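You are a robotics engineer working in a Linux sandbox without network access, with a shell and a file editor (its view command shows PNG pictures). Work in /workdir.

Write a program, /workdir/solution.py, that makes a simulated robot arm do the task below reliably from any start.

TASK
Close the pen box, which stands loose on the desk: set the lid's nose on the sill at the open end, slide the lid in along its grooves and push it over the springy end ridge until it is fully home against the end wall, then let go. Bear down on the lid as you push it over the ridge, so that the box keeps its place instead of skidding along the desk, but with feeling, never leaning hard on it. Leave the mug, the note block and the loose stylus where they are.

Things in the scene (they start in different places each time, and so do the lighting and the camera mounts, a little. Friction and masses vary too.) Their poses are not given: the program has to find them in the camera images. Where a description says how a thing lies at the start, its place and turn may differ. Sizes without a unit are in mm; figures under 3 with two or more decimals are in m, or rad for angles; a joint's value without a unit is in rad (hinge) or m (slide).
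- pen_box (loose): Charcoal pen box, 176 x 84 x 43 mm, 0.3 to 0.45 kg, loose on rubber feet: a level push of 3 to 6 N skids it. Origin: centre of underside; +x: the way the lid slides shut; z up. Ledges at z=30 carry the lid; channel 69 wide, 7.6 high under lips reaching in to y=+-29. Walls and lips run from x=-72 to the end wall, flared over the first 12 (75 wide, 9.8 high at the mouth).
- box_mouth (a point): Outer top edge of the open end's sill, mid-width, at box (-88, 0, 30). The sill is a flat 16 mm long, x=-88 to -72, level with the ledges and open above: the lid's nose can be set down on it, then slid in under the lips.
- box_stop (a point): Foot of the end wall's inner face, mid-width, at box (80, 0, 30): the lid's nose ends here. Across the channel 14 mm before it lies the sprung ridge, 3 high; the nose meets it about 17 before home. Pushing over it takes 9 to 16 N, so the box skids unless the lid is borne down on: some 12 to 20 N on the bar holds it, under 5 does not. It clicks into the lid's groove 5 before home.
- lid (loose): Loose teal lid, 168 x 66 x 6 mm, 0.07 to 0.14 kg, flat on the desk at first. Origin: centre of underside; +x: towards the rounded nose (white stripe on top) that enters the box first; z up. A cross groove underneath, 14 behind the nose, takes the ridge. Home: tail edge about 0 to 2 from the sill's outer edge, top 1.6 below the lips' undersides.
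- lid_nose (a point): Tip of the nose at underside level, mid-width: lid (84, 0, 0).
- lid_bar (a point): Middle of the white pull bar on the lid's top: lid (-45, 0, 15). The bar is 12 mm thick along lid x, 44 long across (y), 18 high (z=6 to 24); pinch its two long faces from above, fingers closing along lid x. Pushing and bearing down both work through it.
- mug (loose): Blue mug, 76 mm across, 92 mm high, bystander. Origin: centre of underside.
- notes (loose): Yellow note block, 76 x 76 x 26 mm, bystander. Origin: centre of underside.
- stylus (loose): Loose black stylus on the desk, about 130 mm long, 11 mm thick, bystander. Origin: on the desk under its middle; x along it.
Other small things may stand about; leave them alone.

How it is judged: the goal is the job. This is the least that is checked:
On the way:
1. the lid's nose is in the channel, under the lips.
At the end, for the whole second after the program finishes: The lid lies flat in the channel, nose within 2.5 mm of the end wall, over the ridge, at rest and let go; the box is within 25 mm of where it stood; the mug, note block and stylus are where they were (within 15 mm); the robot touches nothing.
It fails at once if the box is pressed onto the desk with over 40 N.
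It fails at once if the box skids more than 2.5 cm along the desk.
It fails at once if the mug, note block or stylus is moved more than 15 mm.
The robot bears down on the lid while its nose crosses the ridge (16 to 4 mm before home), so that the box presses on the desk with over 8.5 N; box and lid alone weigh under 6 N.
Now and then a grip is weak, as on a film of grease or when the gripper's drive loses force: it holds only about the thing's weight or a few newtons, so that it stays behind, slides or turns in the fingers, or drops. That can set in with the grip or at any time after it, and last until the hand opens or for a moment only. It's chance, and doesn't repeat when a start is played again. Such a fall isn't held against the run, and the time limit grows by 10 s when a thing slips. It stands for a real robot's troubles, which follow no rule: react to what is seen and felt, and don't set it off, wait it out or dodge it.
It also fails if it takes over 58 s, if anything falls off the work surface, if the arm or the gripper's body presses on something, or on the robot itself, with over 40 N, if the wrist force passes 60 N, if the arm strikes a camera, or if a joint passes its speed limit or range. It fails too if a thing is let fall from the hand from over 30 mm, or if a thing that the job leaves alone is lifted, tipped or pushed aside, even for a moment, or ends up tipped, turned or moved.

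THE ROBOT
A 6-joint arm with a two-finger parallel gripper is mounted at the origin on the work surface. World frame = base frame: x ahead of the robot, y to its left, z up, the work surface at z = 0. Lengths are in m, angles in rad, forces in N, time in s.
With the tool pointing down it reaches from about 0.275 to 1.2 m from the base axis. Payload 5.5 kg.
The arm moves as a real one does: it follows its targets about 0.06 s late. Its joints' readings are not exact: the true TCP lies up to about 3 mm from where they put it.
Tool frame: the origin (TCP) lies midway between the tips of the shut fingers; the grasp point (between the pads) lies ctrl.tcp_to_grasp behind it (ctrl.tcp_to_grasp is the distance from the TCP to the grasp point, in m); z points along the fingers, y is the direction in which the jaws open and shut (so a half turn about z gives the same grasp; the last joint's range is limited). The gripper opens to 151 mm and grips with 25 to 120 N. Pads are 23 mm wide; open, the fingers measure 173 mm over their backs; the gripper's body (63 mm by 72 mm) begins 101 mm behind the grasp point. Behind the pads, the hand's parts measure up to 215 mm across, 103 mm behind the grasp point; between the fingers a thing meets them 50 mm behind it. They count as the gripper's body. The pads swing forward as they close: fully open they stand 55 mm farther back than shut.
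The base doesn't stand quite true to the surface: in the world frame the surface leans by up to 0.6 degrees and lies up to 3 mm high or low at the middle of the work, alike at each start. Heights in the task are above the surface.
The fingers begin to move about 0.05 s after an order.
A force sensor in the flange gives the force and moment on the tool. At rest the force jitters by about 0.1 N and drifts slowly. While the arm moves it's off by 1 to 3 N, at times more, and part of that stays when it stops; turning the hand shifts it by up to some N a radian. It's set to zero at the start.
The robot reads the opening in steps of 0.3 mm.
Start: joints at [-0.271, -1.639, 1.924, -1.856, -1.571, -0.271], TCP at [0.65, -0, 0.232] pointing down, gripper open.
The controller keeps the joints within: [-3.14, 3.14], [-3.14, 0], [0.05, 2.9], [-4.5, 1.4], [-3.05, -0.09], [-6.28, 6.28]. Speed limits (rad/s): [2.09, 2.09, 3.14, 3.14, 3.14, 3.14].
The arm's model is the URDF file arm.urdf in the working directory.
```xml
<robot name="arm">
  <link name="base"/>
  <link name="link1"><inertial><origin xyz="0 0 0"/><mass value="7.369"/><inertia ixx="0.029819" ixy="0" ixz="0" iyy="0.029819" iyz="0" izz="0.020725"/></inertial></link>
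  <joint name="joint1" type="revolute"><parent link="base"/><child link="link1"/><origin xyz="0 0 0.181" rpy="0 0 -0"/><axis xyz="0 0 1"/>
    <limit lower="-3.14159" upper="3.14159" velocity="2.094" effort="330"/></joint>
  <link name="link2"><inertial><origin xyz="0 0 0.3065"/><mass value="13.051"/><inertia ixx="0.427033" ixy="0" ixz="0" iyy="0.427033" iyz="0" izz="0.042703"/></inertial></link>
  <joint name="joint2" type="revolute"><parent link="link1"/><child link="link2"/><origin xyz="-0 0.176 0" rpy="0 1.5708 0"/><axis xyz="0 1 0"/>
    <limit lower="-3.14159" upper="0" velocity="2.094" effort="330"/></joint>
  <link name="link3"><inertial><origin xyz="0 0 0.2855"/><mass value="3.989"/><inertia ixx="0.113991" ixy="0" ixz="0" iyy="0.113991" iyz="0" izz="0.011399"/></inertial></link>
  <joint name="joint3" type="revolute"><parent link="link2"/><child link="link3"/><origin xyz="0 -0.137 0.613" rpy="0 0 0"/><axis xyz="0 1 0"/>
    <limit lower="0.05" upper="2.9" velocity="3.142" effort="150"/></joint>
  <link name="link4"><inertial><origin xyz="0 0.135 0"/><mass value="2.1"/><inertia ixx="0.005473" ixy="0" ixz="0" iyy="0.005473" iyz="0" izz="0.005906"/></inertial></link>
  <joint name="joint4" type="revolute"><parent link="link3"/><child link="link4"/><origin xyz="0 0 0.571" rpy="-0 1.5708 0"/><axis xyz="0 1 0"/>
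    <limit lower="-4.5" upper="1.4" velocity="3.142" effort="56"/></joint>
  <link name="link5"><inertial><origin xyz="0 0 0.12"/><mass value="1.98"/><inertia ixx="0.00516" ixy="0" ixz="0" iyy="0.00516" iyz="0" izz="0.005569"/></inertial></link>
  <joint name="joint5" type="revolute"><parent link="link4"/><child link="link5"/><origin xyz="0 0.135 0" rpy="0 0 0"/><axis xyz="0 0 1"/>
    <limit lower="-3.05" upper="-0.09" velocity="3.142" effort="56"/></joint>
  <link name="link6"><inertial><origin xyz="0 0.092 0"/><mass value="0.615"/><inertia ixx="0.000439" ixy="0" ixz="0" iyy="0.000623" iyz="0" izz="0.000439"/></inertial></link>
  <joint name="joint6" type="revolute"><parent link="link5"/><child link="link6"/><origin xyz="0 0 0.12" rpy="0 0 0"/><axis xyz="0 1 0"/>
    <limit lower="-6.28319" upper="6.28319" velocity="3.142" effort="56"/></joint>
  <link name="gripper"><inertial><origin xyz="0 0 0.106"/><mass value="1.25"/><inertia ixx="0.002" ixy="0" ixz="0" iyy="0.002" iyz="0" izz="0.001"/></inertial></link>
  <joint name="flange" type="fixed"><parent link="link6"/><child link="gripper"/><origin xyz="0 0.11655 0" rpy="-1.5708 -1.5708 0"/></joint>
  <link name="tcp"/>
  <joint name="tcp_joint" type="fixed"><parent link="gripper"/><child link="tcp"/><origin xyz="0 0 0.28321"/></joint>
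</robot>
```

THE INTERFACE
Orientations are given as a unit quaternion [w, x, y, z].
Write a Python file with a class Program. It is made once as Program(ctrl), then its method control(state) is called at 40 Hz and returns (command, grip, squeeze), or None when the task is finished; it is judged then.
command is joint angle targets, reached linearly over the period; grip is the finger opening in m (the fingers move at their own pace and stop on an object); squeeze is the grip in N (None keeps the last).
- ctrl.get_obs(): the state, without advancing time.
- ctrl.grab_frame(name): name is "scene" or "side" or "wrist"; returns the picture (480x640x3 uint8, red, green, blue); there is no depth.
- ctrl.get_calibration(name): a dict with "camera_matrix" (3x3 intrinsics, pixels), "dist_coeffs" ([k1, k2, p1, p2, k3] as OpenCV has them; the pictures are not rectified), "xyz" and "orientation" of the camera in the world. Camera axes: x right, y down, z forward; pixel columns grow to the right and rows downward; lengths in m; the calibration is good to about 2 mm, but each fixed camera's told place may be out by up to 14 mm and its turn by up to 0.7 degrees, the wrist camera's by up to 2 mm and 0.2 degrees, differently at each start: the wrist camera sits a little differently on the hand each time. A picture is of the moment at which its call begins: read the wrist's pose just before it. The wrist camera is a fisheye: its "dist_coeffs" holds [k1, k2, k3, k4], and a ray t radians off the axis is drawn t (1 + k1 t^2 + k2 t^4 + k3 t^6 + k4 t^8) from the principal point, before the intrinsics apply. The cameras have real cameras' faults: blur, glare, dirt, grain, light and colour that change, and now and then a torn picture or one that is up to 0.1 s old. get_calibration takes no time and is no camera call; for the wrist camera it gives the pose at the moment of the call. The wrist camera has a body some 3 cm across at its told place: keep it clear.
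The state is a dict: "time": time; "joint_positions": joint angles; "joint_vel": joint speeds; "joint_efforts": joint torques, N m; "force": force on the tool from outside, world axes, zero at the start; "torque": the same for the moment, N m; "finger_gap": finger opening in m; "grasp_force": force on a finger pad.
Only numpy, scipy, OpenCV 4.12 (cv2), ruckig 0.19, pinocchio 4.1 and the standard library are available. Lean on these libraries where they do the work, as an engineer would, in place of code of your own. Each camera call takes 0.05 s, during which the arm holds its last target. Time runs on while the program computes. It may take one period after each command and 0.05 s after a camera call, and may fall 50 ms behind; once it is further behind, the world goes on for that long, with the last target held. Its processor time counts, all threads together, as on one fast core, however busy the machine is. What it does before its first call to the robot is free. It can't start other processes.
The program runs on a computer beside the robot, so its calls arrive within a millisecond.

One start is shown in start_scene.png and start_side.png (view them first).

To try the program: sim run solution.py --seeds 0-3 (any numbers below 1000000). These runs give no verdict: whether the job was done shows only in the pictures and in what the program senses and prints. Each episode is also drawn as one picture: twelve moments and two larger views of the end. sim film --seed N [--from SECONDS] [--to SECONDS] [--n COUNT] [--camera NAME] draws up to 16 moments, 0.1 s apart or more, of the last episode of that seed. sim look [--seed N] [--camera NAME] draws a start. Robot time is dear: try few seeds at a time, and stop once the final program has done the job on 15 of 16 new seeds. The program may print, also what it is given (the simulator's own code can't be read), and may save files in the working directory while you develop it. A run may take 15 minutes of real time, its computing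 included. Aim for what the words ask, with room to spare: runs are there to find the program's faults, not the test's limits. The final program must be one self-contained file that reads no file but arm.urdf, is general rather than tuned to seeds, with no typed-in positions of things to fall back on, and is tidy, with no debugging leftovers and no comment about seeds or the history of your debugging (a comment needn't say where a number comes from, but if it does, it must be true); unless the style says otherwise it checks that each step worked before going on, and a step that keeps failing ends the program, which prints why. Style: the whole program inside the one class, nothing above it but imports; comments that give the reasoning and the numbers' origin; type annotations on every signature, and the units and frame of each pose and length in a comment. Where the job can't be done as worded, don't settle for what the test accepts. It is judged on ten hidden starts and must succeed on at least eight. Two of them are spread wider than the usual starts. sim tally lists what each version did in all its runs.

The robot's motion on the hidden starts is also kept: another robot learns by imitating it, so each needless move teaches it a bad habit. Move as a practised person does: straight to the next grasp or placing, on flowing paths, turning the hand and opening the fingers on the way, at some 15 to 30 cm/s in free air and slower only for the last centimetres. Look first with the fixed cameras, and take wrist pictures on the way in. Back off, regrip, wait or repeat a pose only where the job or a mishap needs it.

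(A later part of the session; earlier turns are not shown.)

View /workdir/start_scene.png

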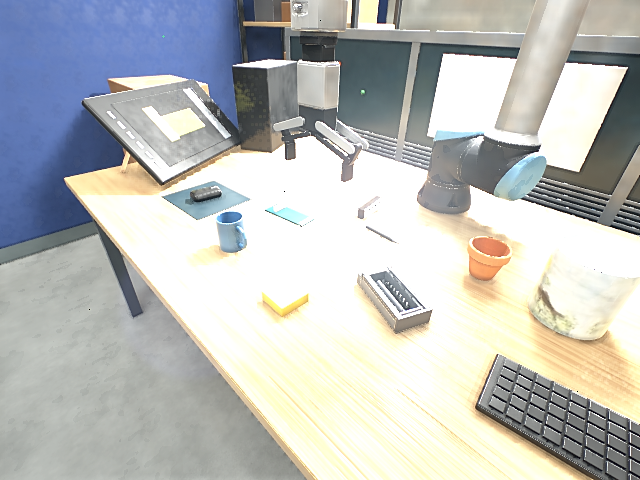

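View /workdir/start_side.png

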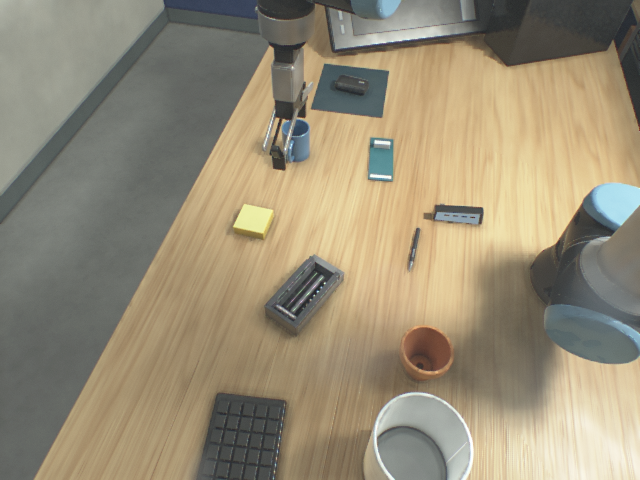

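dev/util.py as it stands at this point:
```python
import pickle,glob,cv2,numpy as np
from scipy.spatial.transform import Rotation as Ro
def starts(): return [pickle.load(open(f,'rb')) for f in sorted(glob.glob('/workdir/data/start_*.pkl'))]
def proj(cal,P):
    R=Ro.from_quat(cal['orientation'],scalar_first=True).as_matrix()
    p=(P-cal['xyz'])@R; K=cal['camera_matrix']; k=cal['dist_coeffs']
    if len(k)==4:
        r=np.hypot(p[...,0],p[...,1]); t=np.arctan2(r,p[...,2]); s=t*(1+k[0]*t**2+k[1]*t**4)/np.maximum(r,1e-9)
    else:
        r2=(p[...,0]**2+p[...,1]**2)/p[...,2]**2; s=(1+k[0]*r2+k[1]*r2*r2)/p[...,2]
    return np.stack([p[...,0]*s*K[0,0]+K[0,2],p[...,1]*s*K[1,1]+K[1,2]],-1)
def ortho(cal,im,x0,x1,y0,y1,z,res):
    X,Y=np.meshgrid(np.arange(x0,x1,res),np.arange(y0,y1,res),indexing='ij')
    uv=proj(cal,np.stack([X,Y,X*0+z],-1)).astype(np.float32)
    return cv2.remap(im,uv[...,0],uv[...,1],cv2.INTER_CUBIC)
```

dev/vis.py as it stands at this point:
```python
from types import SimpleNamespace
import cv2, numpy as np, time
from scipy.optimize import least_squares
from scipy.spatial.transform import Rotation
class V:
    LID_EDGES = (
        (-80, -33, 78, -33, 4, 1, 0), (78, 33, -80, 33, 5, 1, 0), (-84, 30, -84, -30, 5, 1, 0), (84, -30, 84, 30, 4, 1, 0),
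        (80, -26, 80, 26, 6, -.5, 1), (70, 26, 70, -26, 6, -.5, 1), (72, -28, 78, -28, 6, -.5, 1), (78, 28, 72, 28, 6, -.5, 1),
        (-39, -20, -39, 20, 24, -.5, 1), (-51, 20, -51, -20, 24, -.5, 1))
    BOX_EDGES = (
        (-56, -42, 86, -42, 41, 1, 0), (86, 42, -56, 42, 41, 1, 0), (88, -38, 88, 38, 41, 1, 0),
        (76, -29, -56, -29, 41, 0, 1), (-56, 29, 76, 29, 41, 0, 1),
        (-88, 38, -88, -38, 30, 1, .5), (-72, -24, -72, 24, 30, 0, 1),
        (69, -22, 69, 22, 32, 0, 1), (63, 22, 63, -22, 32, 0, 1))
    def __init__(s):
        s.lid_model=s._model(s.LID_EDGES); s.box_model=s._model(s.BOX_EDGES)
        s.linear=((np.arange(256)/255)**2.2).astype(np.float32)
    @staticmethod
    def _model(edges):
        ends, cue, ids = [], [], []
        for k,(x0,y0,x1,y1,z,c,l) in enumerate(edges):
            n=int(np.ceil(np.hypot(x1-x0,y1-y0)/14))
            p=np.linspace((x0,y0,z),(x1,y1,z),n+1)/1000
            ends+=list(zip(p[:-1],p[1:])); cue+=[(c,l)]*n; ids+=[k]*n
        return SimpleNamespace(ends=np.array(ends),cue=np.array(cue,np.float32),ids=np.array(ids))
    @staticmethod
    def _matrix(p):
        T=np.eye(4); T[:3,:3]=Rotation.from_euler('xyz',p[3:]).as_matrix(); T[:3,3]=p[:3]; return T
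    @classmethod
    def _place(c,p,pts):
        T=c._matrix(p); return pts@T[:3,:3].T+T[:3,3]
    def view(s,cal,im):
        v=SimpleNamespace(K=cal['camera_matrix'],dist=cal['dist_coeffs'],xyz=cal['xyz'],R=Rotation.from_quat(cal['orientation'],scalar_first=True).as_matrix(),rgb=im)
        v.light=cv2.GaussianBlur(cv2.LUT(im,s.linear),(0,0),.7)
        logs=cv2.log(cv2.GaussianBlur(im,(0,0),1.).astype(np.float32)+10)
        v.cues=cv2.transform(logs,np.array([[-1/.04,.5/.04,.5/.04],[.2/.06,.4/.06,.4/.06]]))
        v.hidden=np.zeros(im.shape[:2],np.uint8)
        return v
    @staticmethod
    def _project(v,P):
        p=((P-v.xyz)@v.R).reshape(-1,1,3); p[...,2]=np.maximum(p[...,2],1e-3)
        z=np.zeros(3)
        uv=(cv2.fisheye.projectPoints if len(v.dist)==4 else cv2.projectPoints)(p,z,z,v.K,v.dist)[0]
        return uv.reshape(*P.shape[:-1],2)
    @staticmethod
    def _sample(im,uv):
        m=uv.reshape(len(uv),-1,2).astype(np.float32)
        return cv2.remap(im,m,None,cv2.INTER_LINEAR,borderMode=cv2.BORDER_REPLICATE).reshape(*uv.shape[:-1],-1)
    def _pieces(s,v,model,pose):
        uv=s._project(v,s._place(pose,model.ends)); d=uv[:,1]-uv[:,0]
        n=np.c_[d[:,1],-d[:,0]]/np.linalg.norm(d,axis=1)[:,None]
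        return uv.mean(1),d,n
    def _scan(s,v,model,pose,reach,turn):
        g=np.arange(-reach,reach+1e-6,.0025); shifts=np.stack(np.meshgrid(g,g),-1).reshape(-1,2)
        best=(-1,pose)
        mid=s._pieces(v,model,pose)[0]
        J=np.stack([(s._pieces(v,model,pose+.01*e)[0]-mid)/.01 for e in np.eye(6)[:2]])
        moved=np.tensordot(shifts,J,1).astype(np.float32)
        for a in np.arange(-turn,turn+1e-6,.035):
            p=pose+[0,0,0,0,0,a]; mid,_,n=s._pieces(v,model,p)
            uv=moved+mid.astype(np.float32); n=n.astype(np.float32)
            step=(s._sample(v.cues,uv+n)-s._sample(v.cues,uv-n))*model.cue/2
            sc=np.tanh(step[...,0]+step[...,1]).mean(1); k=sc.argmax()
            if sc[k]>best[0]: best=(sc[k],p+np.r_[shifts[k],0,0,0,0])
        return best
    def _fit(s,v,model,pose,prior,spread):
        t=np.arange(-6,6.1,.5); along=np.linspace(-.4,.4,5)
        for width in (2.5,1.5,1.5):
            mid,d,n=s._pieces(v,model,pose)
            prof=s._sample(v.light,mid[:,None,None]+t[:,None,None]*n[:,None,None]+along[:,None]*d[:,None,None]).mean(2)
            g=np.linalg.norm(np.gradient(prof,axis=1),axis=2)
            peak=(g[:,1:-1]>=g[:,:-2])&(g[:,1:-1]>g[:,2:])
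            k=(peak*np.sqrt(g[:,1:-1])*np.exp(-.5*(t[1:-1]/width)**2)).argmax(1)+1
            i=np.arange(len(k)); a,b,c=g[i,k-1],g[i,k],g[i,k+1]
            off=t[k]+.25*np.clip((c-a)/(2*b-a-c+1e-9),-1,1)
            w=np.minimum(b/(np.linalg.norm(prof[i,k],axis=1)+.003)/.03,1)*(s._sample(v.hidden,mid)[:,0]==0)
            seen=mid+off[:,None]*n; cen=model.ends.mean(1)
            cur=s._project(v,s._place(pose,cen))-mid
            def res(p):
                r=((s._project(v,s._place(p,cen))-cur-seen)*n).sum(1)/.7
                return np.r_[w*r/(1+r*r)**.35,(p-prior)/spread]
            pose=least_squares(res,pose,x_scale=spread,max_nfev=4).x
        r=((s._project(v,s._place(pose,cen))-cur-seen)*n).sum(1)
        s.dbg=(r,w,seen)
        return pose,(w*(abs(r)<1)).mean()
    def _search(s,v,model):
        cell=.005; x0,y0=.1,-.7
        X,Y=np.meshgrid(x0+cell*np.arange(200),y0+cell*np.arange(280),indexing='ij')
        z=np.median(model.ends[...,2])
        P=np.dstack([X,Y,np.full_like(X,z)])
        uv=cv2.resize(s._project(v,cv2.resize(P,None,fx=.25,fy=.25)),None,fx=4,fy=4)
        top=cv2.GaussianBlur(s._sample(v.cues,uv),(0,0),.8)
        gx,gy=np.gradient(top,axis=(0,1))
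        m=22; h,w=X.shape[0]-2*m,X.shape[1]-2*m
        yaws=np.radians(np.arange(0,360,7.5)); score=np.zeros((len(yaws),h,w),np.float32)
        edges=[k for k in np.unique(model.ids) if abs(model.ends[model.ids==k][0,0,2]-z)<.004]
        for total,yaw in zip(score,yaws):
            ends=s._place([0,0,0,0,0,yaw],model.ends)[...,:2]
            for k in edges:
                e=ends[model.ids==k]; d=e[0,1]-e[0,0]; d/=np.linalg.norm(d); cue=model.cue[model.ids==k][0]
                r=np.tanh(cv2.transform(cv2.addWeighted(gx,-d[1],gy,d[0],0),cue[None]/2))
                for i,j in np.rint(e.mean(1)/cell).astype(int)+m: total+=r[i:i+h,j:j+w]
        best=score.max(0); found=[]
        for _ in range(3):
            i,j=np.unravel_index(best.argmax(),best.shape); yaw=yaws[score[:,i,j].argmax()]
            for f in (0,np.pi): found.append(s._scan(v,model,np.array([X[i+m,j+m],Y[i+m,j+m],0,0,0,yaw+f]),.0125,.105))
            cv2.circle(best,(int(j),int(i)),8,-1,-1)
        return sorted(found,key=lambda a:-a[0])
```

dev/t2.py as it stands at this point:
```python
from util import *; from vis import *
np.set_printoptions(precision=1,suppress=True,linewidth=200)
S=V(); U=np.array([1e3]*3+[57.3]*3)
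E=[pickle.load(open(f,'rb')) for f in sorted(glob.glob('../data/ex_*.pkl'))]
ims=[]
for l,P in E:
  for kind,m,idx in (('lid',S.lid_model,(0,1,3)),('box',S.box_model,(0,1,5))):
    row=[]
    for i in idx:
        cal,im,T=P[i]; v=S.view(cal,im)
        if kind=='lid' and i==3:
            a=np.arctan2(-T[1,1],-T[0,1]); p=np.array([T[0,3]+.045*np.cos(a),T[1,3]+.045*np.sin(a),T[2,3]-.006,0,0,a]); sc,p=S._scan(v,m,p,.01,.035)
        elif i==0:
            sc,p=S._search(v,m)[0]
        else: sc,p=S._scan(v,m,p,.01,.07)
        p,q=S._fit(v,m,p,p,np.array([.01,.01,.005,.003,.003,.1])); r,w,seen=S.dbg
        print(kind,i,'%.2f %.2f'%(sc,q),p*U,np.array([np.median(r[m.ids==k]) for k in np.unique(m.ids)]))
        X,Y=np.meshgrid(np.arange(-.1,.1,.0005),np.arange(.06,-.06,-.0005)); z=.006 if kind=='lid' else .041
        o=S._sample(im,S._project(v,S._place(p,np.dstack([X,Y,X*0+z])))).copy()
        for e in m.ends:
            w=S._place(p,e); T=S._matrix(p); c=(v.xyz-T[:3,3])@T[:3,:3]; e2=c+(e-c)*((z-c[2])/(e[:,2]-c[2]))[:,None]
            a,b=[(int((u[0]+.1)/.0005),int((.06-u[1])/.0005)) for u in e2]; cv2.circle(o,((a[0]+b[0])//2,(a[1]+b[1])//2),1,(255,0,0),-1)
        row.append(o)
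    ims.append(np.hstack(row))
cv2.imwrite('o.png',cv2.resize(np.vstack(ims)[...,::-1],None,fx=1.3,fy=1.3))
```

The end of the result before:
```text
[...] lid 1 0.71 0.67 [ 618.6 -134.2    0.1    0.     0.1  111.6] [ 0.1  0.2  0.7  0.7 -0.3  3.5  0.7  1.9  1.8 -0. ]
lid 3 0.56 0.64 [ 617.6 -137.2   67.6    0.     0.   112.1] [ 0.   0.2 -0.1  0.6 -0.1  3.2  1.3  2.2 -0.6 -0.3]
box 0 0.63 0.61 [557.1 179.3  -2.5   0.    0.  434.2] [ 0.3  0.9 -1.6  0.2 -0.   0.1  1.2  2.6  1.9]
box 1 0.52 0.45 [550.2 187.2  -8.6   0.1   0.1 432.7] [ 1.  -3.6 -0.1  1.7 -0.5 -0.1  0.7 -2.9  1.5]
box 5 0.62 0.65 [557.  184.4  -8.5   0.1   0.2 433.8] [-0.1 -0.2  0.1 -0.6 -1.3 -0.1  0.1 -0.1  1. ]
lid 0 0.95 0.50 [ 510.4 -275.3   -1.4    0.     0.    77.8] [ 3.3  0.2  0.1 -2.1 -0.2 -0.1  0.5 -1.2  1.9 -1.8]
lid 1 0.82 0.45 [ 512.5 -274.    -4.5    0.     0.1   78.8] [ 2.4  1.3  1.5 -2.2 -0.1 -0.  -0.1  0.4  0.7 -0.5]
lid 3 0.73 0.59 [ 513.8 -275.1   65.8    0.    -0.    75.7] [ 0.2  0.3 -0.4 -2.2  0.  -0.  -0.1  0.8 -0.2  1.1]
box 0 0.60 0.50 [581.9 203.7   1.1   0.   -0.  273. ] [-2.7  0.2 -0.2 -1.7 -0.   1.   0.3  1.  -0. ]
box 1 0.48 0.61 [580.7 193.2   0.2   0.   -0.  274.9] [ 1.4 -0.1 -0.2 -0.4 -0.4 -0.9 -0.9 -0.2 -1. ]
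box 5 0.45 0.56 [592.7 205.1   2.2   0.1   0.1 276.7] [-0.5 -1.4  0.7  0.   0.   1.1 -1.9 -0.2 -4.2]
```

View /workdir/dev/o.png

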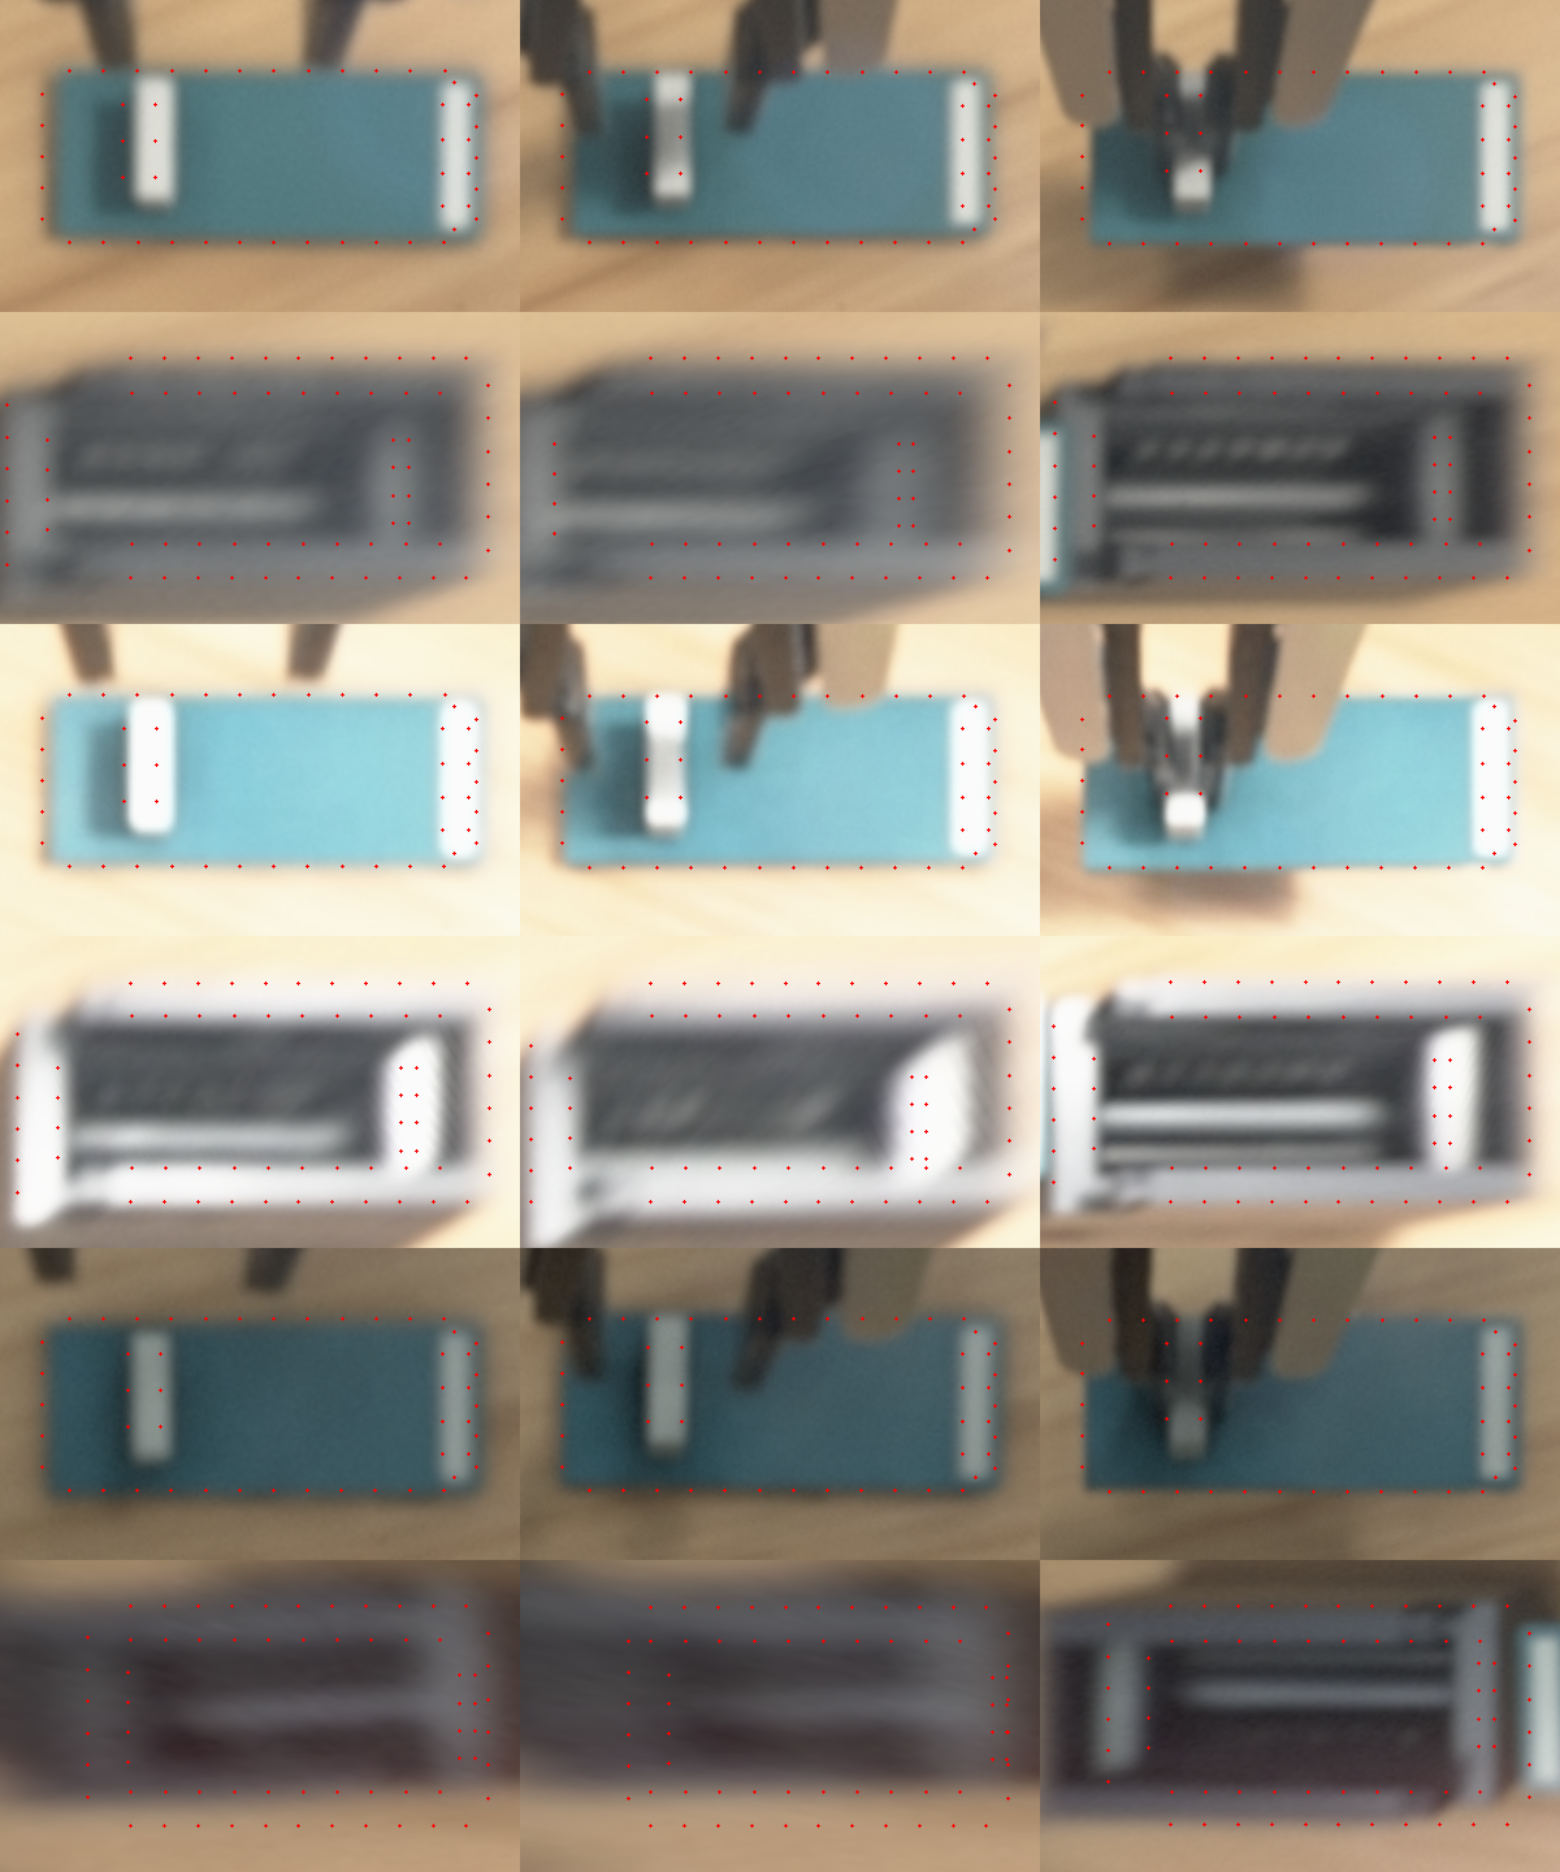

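```bash
cd /workdir/dev; python3 - <<'E'
s=open('vis.py').read()
s=s.replace("**2.2)","**GAM)").replace("class V:","GAM=1.\nclass V:")
s=s.replace("""            prof=s._sample(v.light,mid[:,None,None]+t[:,None,None]*n[:,None,None]+along[:,None]*d[:,None,None]).mean(2)
""","""            uv=mid[:,None,None]+t[:,None,None]*n[:,None,None]+along[:,None]*d[:,None,None]
            prof=s._sample(v.light,uv).mean(2)
            sign=np.tanh(2*np.gradient((s._sample(v.cues,uv).mean(2)*model.cue[:,None]).sum(2),axis=1)).clip(0)
""").replace("k=(peak*","k=(sign[:,1:-1]*peak*").replace("w=np.minimum(b/(np.linalg.norm(prof[i,k],axis=1)+.003)/.03,1)*","w=np.sqrt(sign[i,k])*peak[i,k-1]*").replace("(2.5,1.5,1.5)","(4,2.5,1.5)")
s=s.replace("(80, -26, 80, 26, 6, -.5, 1), (70, 26, 70, -26, 6, -.5, 1), (72, -28, 78, -28, 6, -.5, 1), (78, 28, 72, 28, 6, -.5, 1)","(79, -26, 79, 26, 6, -.5, 1), (69, 26, 69, -26, 6, -.5, 1), (71, -29, 77, -29, 6, -.5, 1), (77, 29, 71, 29, 6, -.5, 1)")
open('vis.py','w').write(s)
s=open('t2.py').read()
s=s.replace("('box',S.box_model,(0,1,5))","('box',S.box_model,(5,5,5))").replace("elif i==0:","""elif kind=='box':
            a=np.arctan2(-T[1,1],-T[0,1]); p=np.array([T[0,3]+.235*np.cos(a),T[1,3]+.235*np.sin(a),0,0,0,a]); sc,p=S._scan(v,m,p,.03,.14)
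        elif i==0:""").replace("[.01,.01,.005,.003,.003,.1]","[.01,.01,.01,.003,.003,.1]")
open('t2.py','w').write(s)
E
python3 t2.py
```

View /workdir/dev/o.png

```text
lid 0 0.95 0.56 [ 534.2 -191.4    6.     0.     0.    66.1] [ 0.6  0.5  1.7  0.  -1.5  2.  -1.9  0.   2.4 -0.9]
lid 1 0.76 0.51 [ 534.1 -189.9    0.6    0.1    0.    66.8] [ 0.4  1.3 -0.3  0.2 -1.6  2.3 -2.1  0.2  1.3  0.4]
lid 3 0.73 0.62 [ 530.2 -191.5   66.6    0.    -0.    67.3] [ 0.2  0.3 -0.1  0.4 -0.6  1.4 -0.9 -0.1  1.2  0.1]
box 5 0.55 0.45 [464.9 126.1  -6.8   0.    0.1  83.5] [ 1.3 -0.  -0.9  2.  -0.4  5.6  1.1  2.3  1.8]
box 5 0.55 0.45 [464.9 126.1  -6.8   0.    0.1  83.5] [ 1.3 -0.  -0.9  2.  -0.4  5.6  1.1  2.3  1.8]
box 5 0.55 0.45 [464.9 126.1  -6.8   0.    0.1  83.5] [ 1.3 -0.  -0.9  2.  -0.4  5.6  1.1  2.3  1.8]
lid 0 0.74 0.75 [ 615.6 -136.    -9.6    0.    -0.   111.9] [ 0.   0.1 -0.4  0.2  2.9  0.3  1.   0.8  3.1  0.8]
lid 1 0.72 0.64 [ 618.2 -133.9    0.2    0.    -0.   111.6] [-0.  -0.1  0.1  0.4  0.2  3.2  0.3  1.   1.5  0.9]
lid 3 0.59 0.61 [ 617.8 -137.1   68.    -0.    -0.   112.3] [-0.2 -0.1 -0.   0.3  0.4  2.8  0.5  1.3 -0.4  0.7]
box 5 0.54 0.55 [557.6 182.7  -5.8   0.    0.   74. ] [ 0.  -1.  -1.2 -0.2 -0.1  0.1  0.6  3.   2.1]
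box 5 0.54 0.55 [557.6 182.7  -5.8   0.    0.   74. ] [ 0.  -1.  -1.2 -0.2 -0.1  0.1  0.6  3.   2.1]
box 5 0.54 0.55 [557.6 182.7  -5.8   0.    0.   74. ] [ 0.  -1.  -1.2 -0.2 -0.1  0.1  0.6  3.   2.1]
lid 0 0.95 0.59 [ 513.6 -274.4    3.7    0.     0.    78.1] [ 1.2  0.3 -0.1  0.3 -1.3  1.9 -1.  -1.1  1.1  0.2]
lid 1 0.79 0.40 [ 512.8 -274.3   -1.     0.     0.    78.6] [ 2.4  1.6 -0.1  2.  -0.2  0.9 -0.1 -0.5  1.4  0.2]
lid 3 0.75 0.60 [ 514.2 -274.2   67.4    0.    -0.    75.5] [ 0.1  0.4 -0.3  1.  -0.4  1.1 -0.5 -0.4 -1.   0.4]
box 5 0.75 0.67 [586.6 228.6  -5.1   0.    0.1  96.3] [ 0.  -0.  -0.6 -0.2 -0.2  0.1  1.   2.3  1.8]
box 5 0.75 0.67 [586.6 228.6  -5.1   0.    0.1  96.3] [ 0.  -0.  -0.6 -0.2 -0.2  0.1  1.   2.3  1.8]
box 5 0.75 0.67 [586.6 228.6  -5.1   0.    0.1  96.3] [ 0.  -0.  -0.6 -0.2 -0.2  0.1  1.   2.3  1.8]
```

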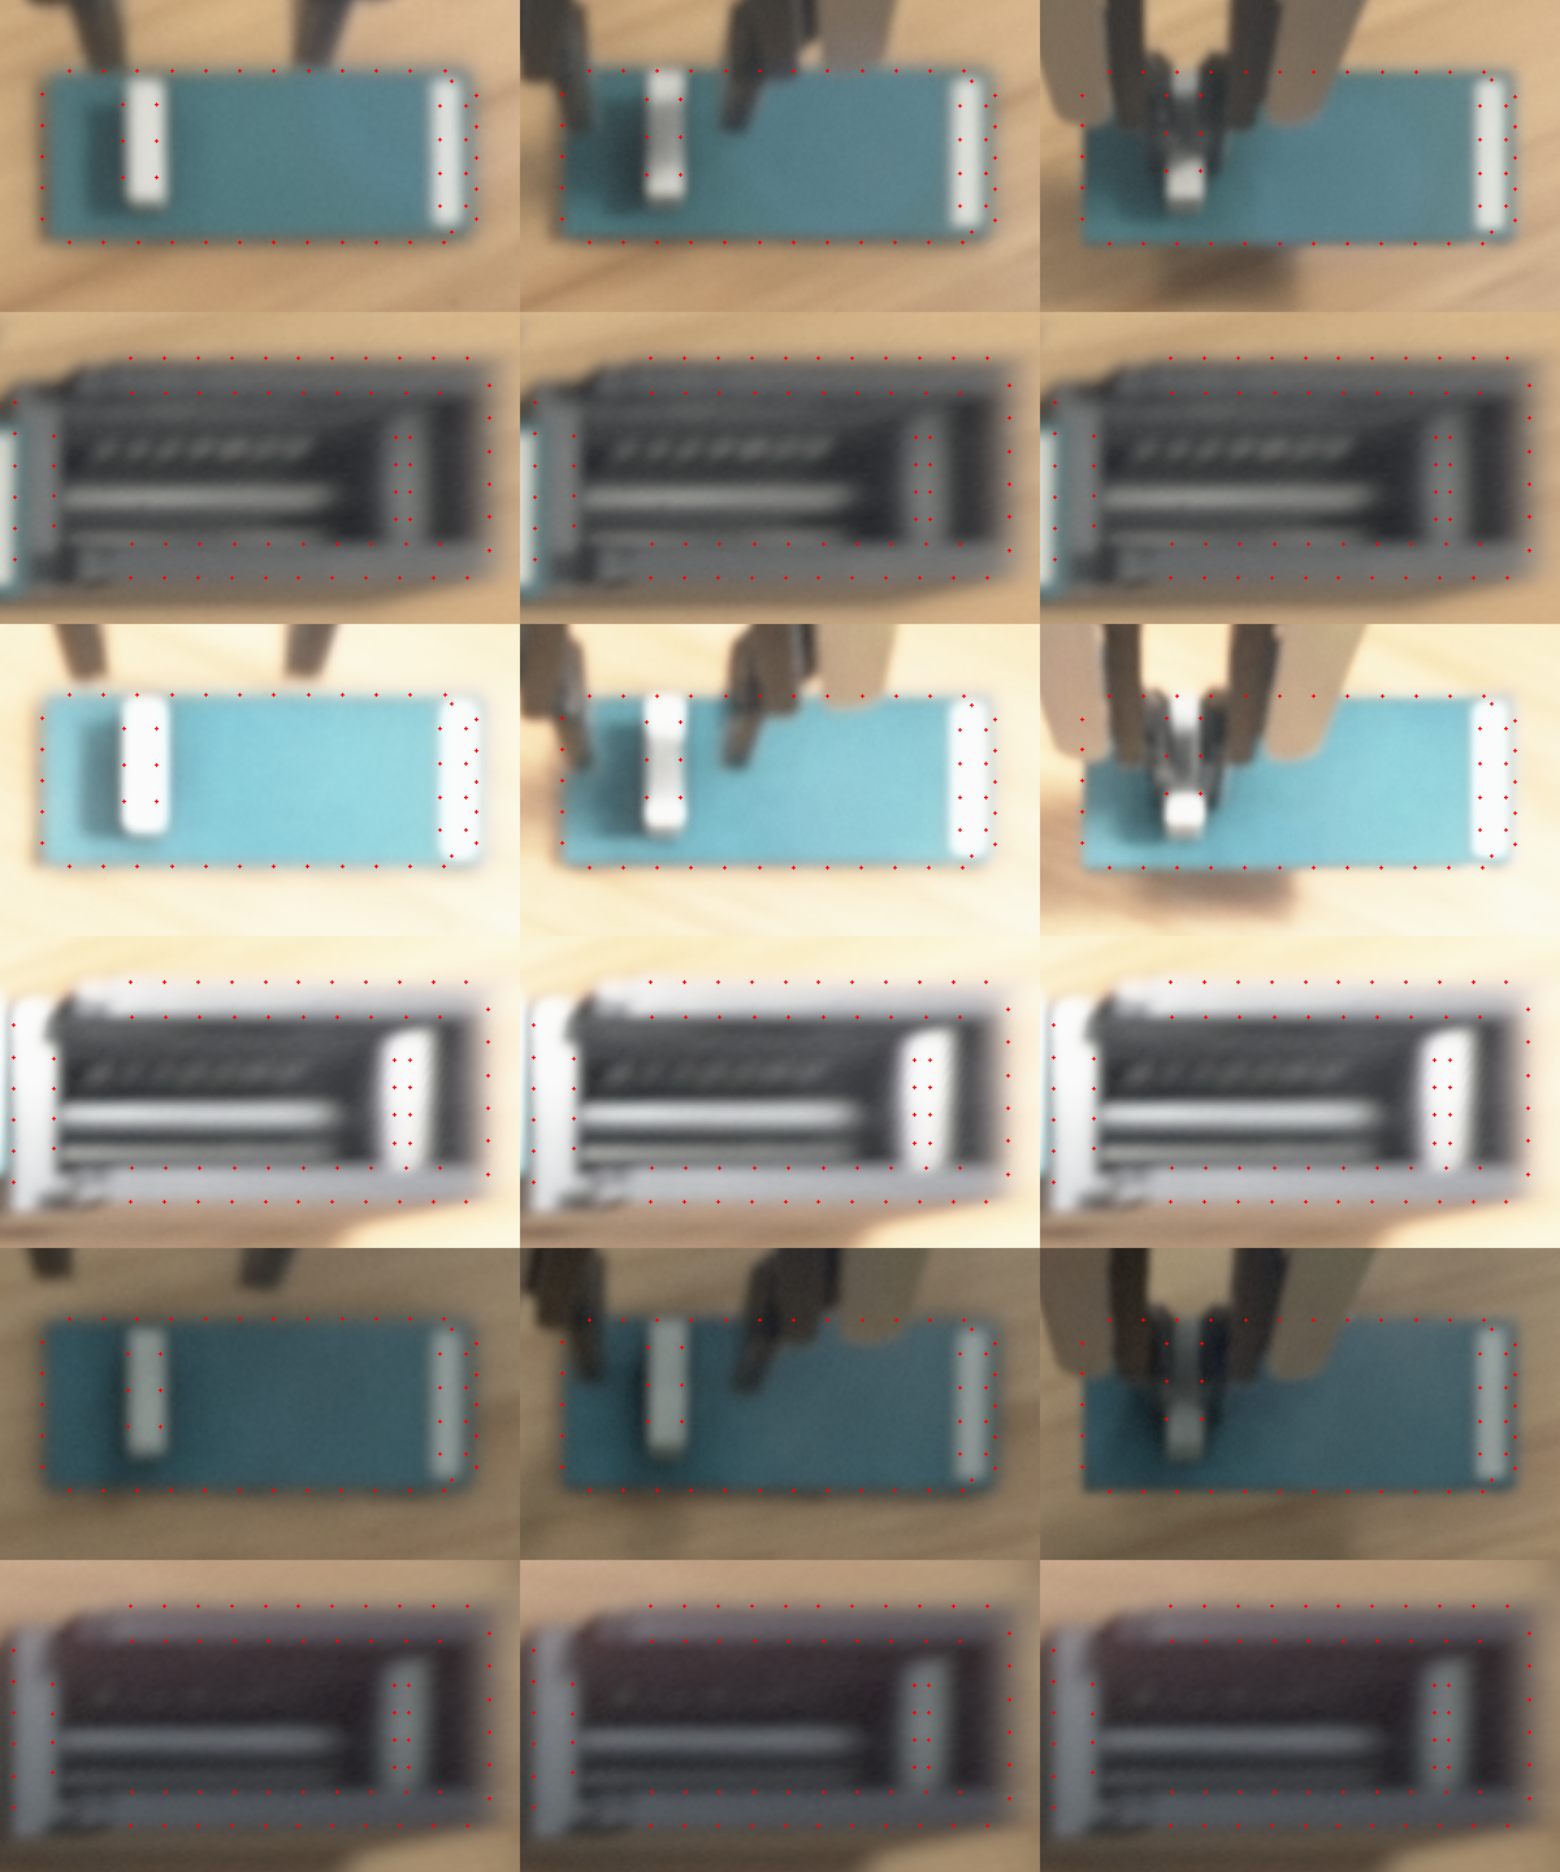

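```bash
cd /workdir/dev; cat > t3.py <<'E'
from util import *; from vis import *
from scipy.special import ndtr
np.set_printoptions(precision=2,suppress=True,linewidth=200)
S=V(); U=np.array([1e3]*3+[57.3]*3)
E=[pickle.load(open(f,'rb')) for f in sorted(glob.glob('../data/ex_*.pkl'))]
for l,P in E:
    L=np.array(l); k=np.argmax(L[:,10]>5); print('touch open',L[k,7]*1e3,'closed/desk',L[-1,7]*1e3,L[-1,8:11], 'grasp z',P[2][2][2,3]*1e3,'gap',L[-1,14])
    for i in (0,1,2,3):
        cal,im,T=P[i]; v=S.view(cal,im); m=S.lid_model
        a=np.arctan2(-T[1,1],-T[0,1]); z=0 if i<3 else T[2,3]-P[2][2][2,3]
        p=np.array([T[0,3]+.045*np.cos(a),T[1,3]+.045*np.sin(a),z,0,0,a]); sc,p=S._scan(v,m,p,.025,.1)
        p,q=S._fit(v,m,p,p,np.array([.01,.01,.0001,.003,.003,.1]))
        line=''
        for gam in (1,2.2):
          lin=((im/255.)**gam).astype(np.float32)
          for name,b0,rng,ax in (('nose',[69,79,84],(55,95),0),('tail',[-84],(-94,-74),0),('near',[-33],(-43,-23),1),('far',[33],(23,43),1)):
            x=np.arange(*rng,.5); y=np.arange(-24,0,2.) if ax==0 else np.arange(25,60,2.)
            X,Y=np.meshgrid(x,y,indexing='ij')
            if ax: X,Y=Y,X
            prof=S._sample(lin,S._project(v,S._place(p,np.dstack([X,Y,X*0+6])/1e3))).mean(1)
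            def res(u):
                B=np.c_[np.ones(len(x)),ndtr((x[:,None]-u[1:])/u[0])]
                if len(u)==4: B=np.c_[B[:,0],B[:,1]-B[:,2],B[:,3]]
                return (prof-B@np.linalg.lstsq(B,prof,rcond=None)[0]).ravel()/prof.std()
            r=least_squares(res,np.r_[2,b0]); line+=f' {name}{r.x} {r.fun.std():.3f}'
          line+='\n '
        print(i,line[:-2])
E
python3 t3.py
```

```text
touch open 3.6128181546830063 closed/desk 5.537050801886267 [-2.58  1.75 14.29] grasp z 6.652727476602283 gap 0.007546
0  nose[ 2.91 67.45 78.66 83.73] 0.063 tail[  3.05 -87.15] 0.262 near[  3.49 -35.21] 0.237 far[ 3.31 33.12] 0.046
  nose[ 2.94 68.22 77.94 84.48] 0.052 tail[  2.84 -87.86] 0.193 near[  3.35 -36.16] 0.199 far[ 3.39 34.11] 0.044
1  nose[ 2.81 66.2  77.48 82.  ] 0.060 tail[  4.25 -86.16] 0.191 near[  2.8  -34.52] 0.265 far[ 3.06 33.74] 0.034
  nose[ 2.89 66.96 76.78 82.65] 0.049 tail[  4.32 -87.68] 0.172 near[  2.78 -35.22] 0.220 far[ 3.11 34.54] 0.041
2  nose[ 2.74 66.19 77.46 81.89] 0.056 tail[  4.01 -85.96] 0.191 near[  2.62 -34.24] 0.226 far[ 3.   34.29] 0.066
  nose[ 2.83 66.92 76.77 82.51] 0.046 tail[  4.13 -87.4 ] 0.167 near[  2.66 -34.88] 0.188 far[ 3.04 35.08] 0.053
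3  nose[ 2.2  67.06 78.45 81.95] 0.043 tail[  1.77 -82.22] 0.039 near[  1.81 -33.75] 0.125 far[ 2.29 32.61] 0.046
  nose[ 2.17 67.54 78.03 82.39] 0.041 tail[  1.68 -82.69] 0.032 near[  1.74 -34.13] 0.104 far[ 2.27 33.16] 0.037
touch open 3.572577439106772 closed/desk 5.326463772722223 [-2.23  1.81 15.07] grasp z 6.595907253039601 gap 0.007546
0  nose[ 1.92 64.07 80.05 81.2 ] 0.074 tail[  2.96 -86.22] 0.464 near[  2.68 -32.61] 0.172 far[ 2.38 31.8 ] 0.088
  nose[ 1.89 64.31 79.97 81.37] 0.079 tail[  2.68 -86.94] 0.452 near[  2.62 -33.1 ] 0.181 far[ 2.38 32.23] 0.085
1  nose[ 1.77 64.78 80.34 81.51] 0.074 tail[  4.14 -85.6 ] 0.222 near[  2.13 -33.34] 0.274 far[ 2.91 31.2 ] 0.147
  nose[ 1.76 65.01 80.25 81.7 ] 0.079 tail[  3.97 -86.73] 0.207 near[  2.09 -33.76] 0.274 far[ 2.83 31.8 ] 0.170
2  nose[ 1.77 64.73 80.1  81.35] 0.073 tail[  3.69 -86.  ] 0.268 near[  1.96 -33.34] 0.279 far[ 2.15 32.76] 0.084
  nose[ 1.77 64.97 80.   81.56] 0.078 tail[  3.59 -87.02] 0.259 near[  1.9  -33.75] 0.275 far[ 2.17 33.2 ] 0.078
3  nose[ 1.52 65.21 80.2  81.11] 0.072 tail[  1.93 -83.14] 0.048 near[  1.62 -33.39] 0.168 far[ 1.77 31.41] 0.079
  nose[ 1.49 65.41 80.09 81.2 ] 0.075 tail[  1.81 -83.53] 0.039 near[  1.54 -33.68] 0.173 far[ 1.74 31.75] 0.078
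touch open 4.330627831972633 closed/desk 5.44234992927628 [-4.11  1.61 15.88] grasp z 7.386794331125934 gap 0.007546
0  nose[ 2.97 67.54 78.14 83.84] 0.091 tail[  4.03 -84.89] 0.146 near[  3.72 -36.69] 0.297 far[ 4.48 33.51] 0.099
  nose[ 3.07 68.42 77.28 84.75] 0.076 tail[  4.   -86.19] 0.122 near[  3.52 -37.78] 0.272 far[ 4.63 34.74] 0.099
1  nose[ 2.79 67.49 78.07 83.74] 0.094 tail[  3.76 -85.13] 0.155 near[  3.21 -36.78] 0.337 far[ 7.74 23.34] 0.094
  nose[ 2.86 68.23 77.35 84.57] 0.078 tail[  3.8  -86.45] 0.127 near[  3.2  -37.82] 0.303 far[ 8.82 22.92] 0.113
2  nose[ 2.73 67.49 77.99 83.64] 0.097 tail[  3.35 -84.39] 0.092 near[  2.55 -37.71] 0.456 far[ 3.82 32.87] 0.102
  nose[ 2.8  68.19 77.29 84.45] 0.081 tail[  3.32 -85.47] 0.066 near[  2.47 -38.5 ] 0.416 far[ 3.92 33.54] 0.104
3  nose[ 2.28 67.02 77.72 82.34] 0.067 tail[  1.89 -83.3 ] 0.043 near[  2.14 -34.09] 0.133 far[ 3.09 32.75] 0.040
  nose[ 2.29 67.53 77.23 82.96] 0.054 tail[  1.76 -83.86] 0.041 near[  2.14 -34.62] 0.125 far[ 3.04 33.3 ] 0.032
```

```bash
cd /workdir/dev; python3 - <<'E'
s=open('vis.py').read()
s=s.replace("GAM=1.","GAM=2.2")
a=s.index("    def _fit"); b=s.index("    def _search")
s=s[:a]+'''    def _fit(s,v,model,pose,prior,spread):
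        t=np.arange(-8,8.1,.5); along=np.linspace(-.4,.4,5); outline=model.cue[:,0]>0
        for width in (4,2.5,2):
            mid,d,n=s._pieces(v,model,pose)
            uv=mid[:,None,None]+t[:,None,None]*n[:,None,None]+along[:,None]*d[:,None,None]
            prof=s._sample(v.light,uv).mean(2)
            cool=prof[...,1:].mean(2); desk=np.median(cool[outline,0]/(prof[outline,0,0]+1e-4))
            f=np.where(outline[:,None],cool-desk*prof[...,0],prof[...,2])
            g=np.gradient(f,axis=1)
            peak=(g[:,1:-1]>=g[:,:-2])&(g[:,1:-1]>g[:,2:])&(g[:,1:-1]>0)
            k=(peak*np.sqrt(abs(g[:,1:-1]))*np.exp(-.5*(t[1:-1]/width)**2)).argmax(1)+1
            i=np.arange(len(k)); a,b,c=g[i,k-1],g[i,k],g[i,k+1]
            off=t[k]+.25*np.clip((c-a)/(2*b-a-c+1e-9),-1,1)
            w=model.trust*np.clip(b/(cool[i,k]+.003)/.015,0,1)*peak[i,k-1]*(s._sample(v.hidden,mid)[:,0]==0)
            seen=mid+off[:,None]*n; cen=model.ends.mean(1)
            cur=s._project(v,s._place(pose,cen))-mid
            def res(p):
                r=((s._project(v,s._place(p,cen))-cur-seen)*n).sum(1)
                return np.r_[w*r/(1+r*r/2)**.35,(p-prior)/spread]
            pose=least_squares(res,pose,x_scale=spread,max_nfev=4).x
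        r=((s._project(v,s._place(pose,cen))-cur-seen)*n).sum(1)
        s.dbg=(r,w,seen)
        return pose,(w*(abs(r)<1.5)).sum()/model.trust.sum()
'''+s[b:]
a=s.index("    LID_EDGES"); b=s.index("    def __init__")
s=s[:a]+'''    LID_EDGES = (
        (-80, -33, 66, -33, 4, 1, 0, 1), (66, 33, -80, 33, 6, 1, 0, 1), (-84, 30, -84, -30, 6, 1, 0, 1), (84, -30, 84, 30, 4, 1, 0, 0),
        (79, -26, 79, 26, 6, -.5, 1, 1), (69, 26, 69, -26, 6, -.5, 1, 1), (71, -29, 77, -29, 6, -.5, 1, 1), (77, 29, 71, 29, 6, -.5, 1, 1),
        (-39, -20, -39, 20, 24, -.5, 1, .7), (-51, 20, -51, -20, 24, -.5, 1, .7))
    BOX_EDGES = (
        (-56, -42, 86, -42, 41, 1, 0, 1), (86, 42, -56, 42, 41, 1, 0, 1), (88, -38, 88, 38, 41, 1, 0, .7),
        (76, -29, -56, -29, 41, 0, 1, 1), (-56, 29, 76, 29, 41, 0, 1, 1),
        (-88, 38, -88, -38, 30, 1, .5, 1), (-72, -24, -72, 24, 30, 0, 1, 1),
        (69, -22, 69, 22, 32, 0, 1, 0), (63, 22, 63, -22, 32, 0, 1, 0))
'''+s[b:]
s=s.replace("z,c,l) in","z,c,l,tr) in").replace("[(c,l)]*n","[(c,l,tr)]*n").replace("cue=np.array(cue,np.float32),","cue=np.array(cue,np.float32)[:,:2],trust=np.array(cue)[:,2],")
open('vis.py','w').write(s)
s=open('t2.py').read()
s=s.replace("(5,5,5)","(5,)").replace("ims.append(np.hstack(row))","ims+=row").replace("np.vstack(ims)","np.vstack([np.hstack(ims[i:i+4]) for i in (0,4,8)])").replace("1.3","1.2")
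s=s.replace("v=S.view(cal,im)","v=S.view(cal,im); cv2.fillConvexPoly(v.hidden,np.array([[255,258],[385,258],[410,480],[230,480]]),1); cv2.rectangle(v.hidden,(290,240),(340,260),int(i==3),-1)")
open('t2.py','w').write(s)
E
python3 t2.py
```

```text
lid 0 0.95 0.98 [ 530.1 -188.7   -4.9    0.     0.    66.9] [ 0.1  0.4  0.1 -2.2 -0.   0.3  0.3 -1.   0.9 -0.2]
lid 1 0.90 0.76 [ 530.7 -188.4   -4.     0.     0.    66.7] [-0.   0.5  0.6 -2.2  0.   0.2 -0.1 -0.6  0.8 -0.6]
lid 3 0.72 0.66 [ 529.1 -192.    66.3    0.     0.    67.7] [ 0.1  0.3  0.   1.4  0.1  0.1  0.  -1.   1.4 -1.6]
box 5 0.55 0.81 [468.2 121.1   1.7   0.    0.   83.7] [-0.3  0.4  0.6 -1.1  0.5  7.8  0.  -0.4  3.5]
lid 0 0.74 0.85 [ 615.1 -135.6   -8.7   -0.    -0.   111.5] [-0.1 -0.1 -0.1  1.6  2.6  0.8  1.1  1.4  2.5  1. ]
lid 1 0.73 0.60 [ 615.7 -135.6   -6.    -0.     0.   111.8] [-0.   0.3  0.5  1.7  3.2  0.5  1.8  1.1  2.3 -0.3]
lid 3 0.58 0.53 [ 617.1 -137.2   67.5   -0.    -0.   112.7] [-0.2 -1.  -0.3 -0.3  0.8  2.6  1.7  0.6 -0.8 -1.7]
box 5 0.54 0.77 [557.8 181.1  -3.6   0.    0.1  73.9] [-0.1 -0.2 -1.9 -0.6 -0.5 -0.3  0.   2.1  2.2]
lid 0 0.95 0.98 [ 511.3 -273.6   -3.4    0.     0.    78.2] [ 0.   0.2  0.1 -2.2 -0.   0.2 -0.2 -1.1  0.5 -0.3]
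lid 1 0.84 0.73 [ 511.4 -273.6   -2.6   -0.     0.    78.1] [-0.2 -0.2  0.2 -2.2  0.1  0.1 -0.2 -0.3  0.6 -0.4]
lid 3 0.74 0.66 [ 513.9 -275.3   68.1    0.    -0.    75.9] [ 0.1  0.4 -0.2  1.5  0.1  0.1 -0.1 -0.9 -0.1  0.9]
box 5 0.75 0.97 [589.7 224.6   2.8   0.   -0.   96.8] [-0.5  0.7  1.2 -0.5  0.8 -0.2 -0.5 -0.3  3.3]
```

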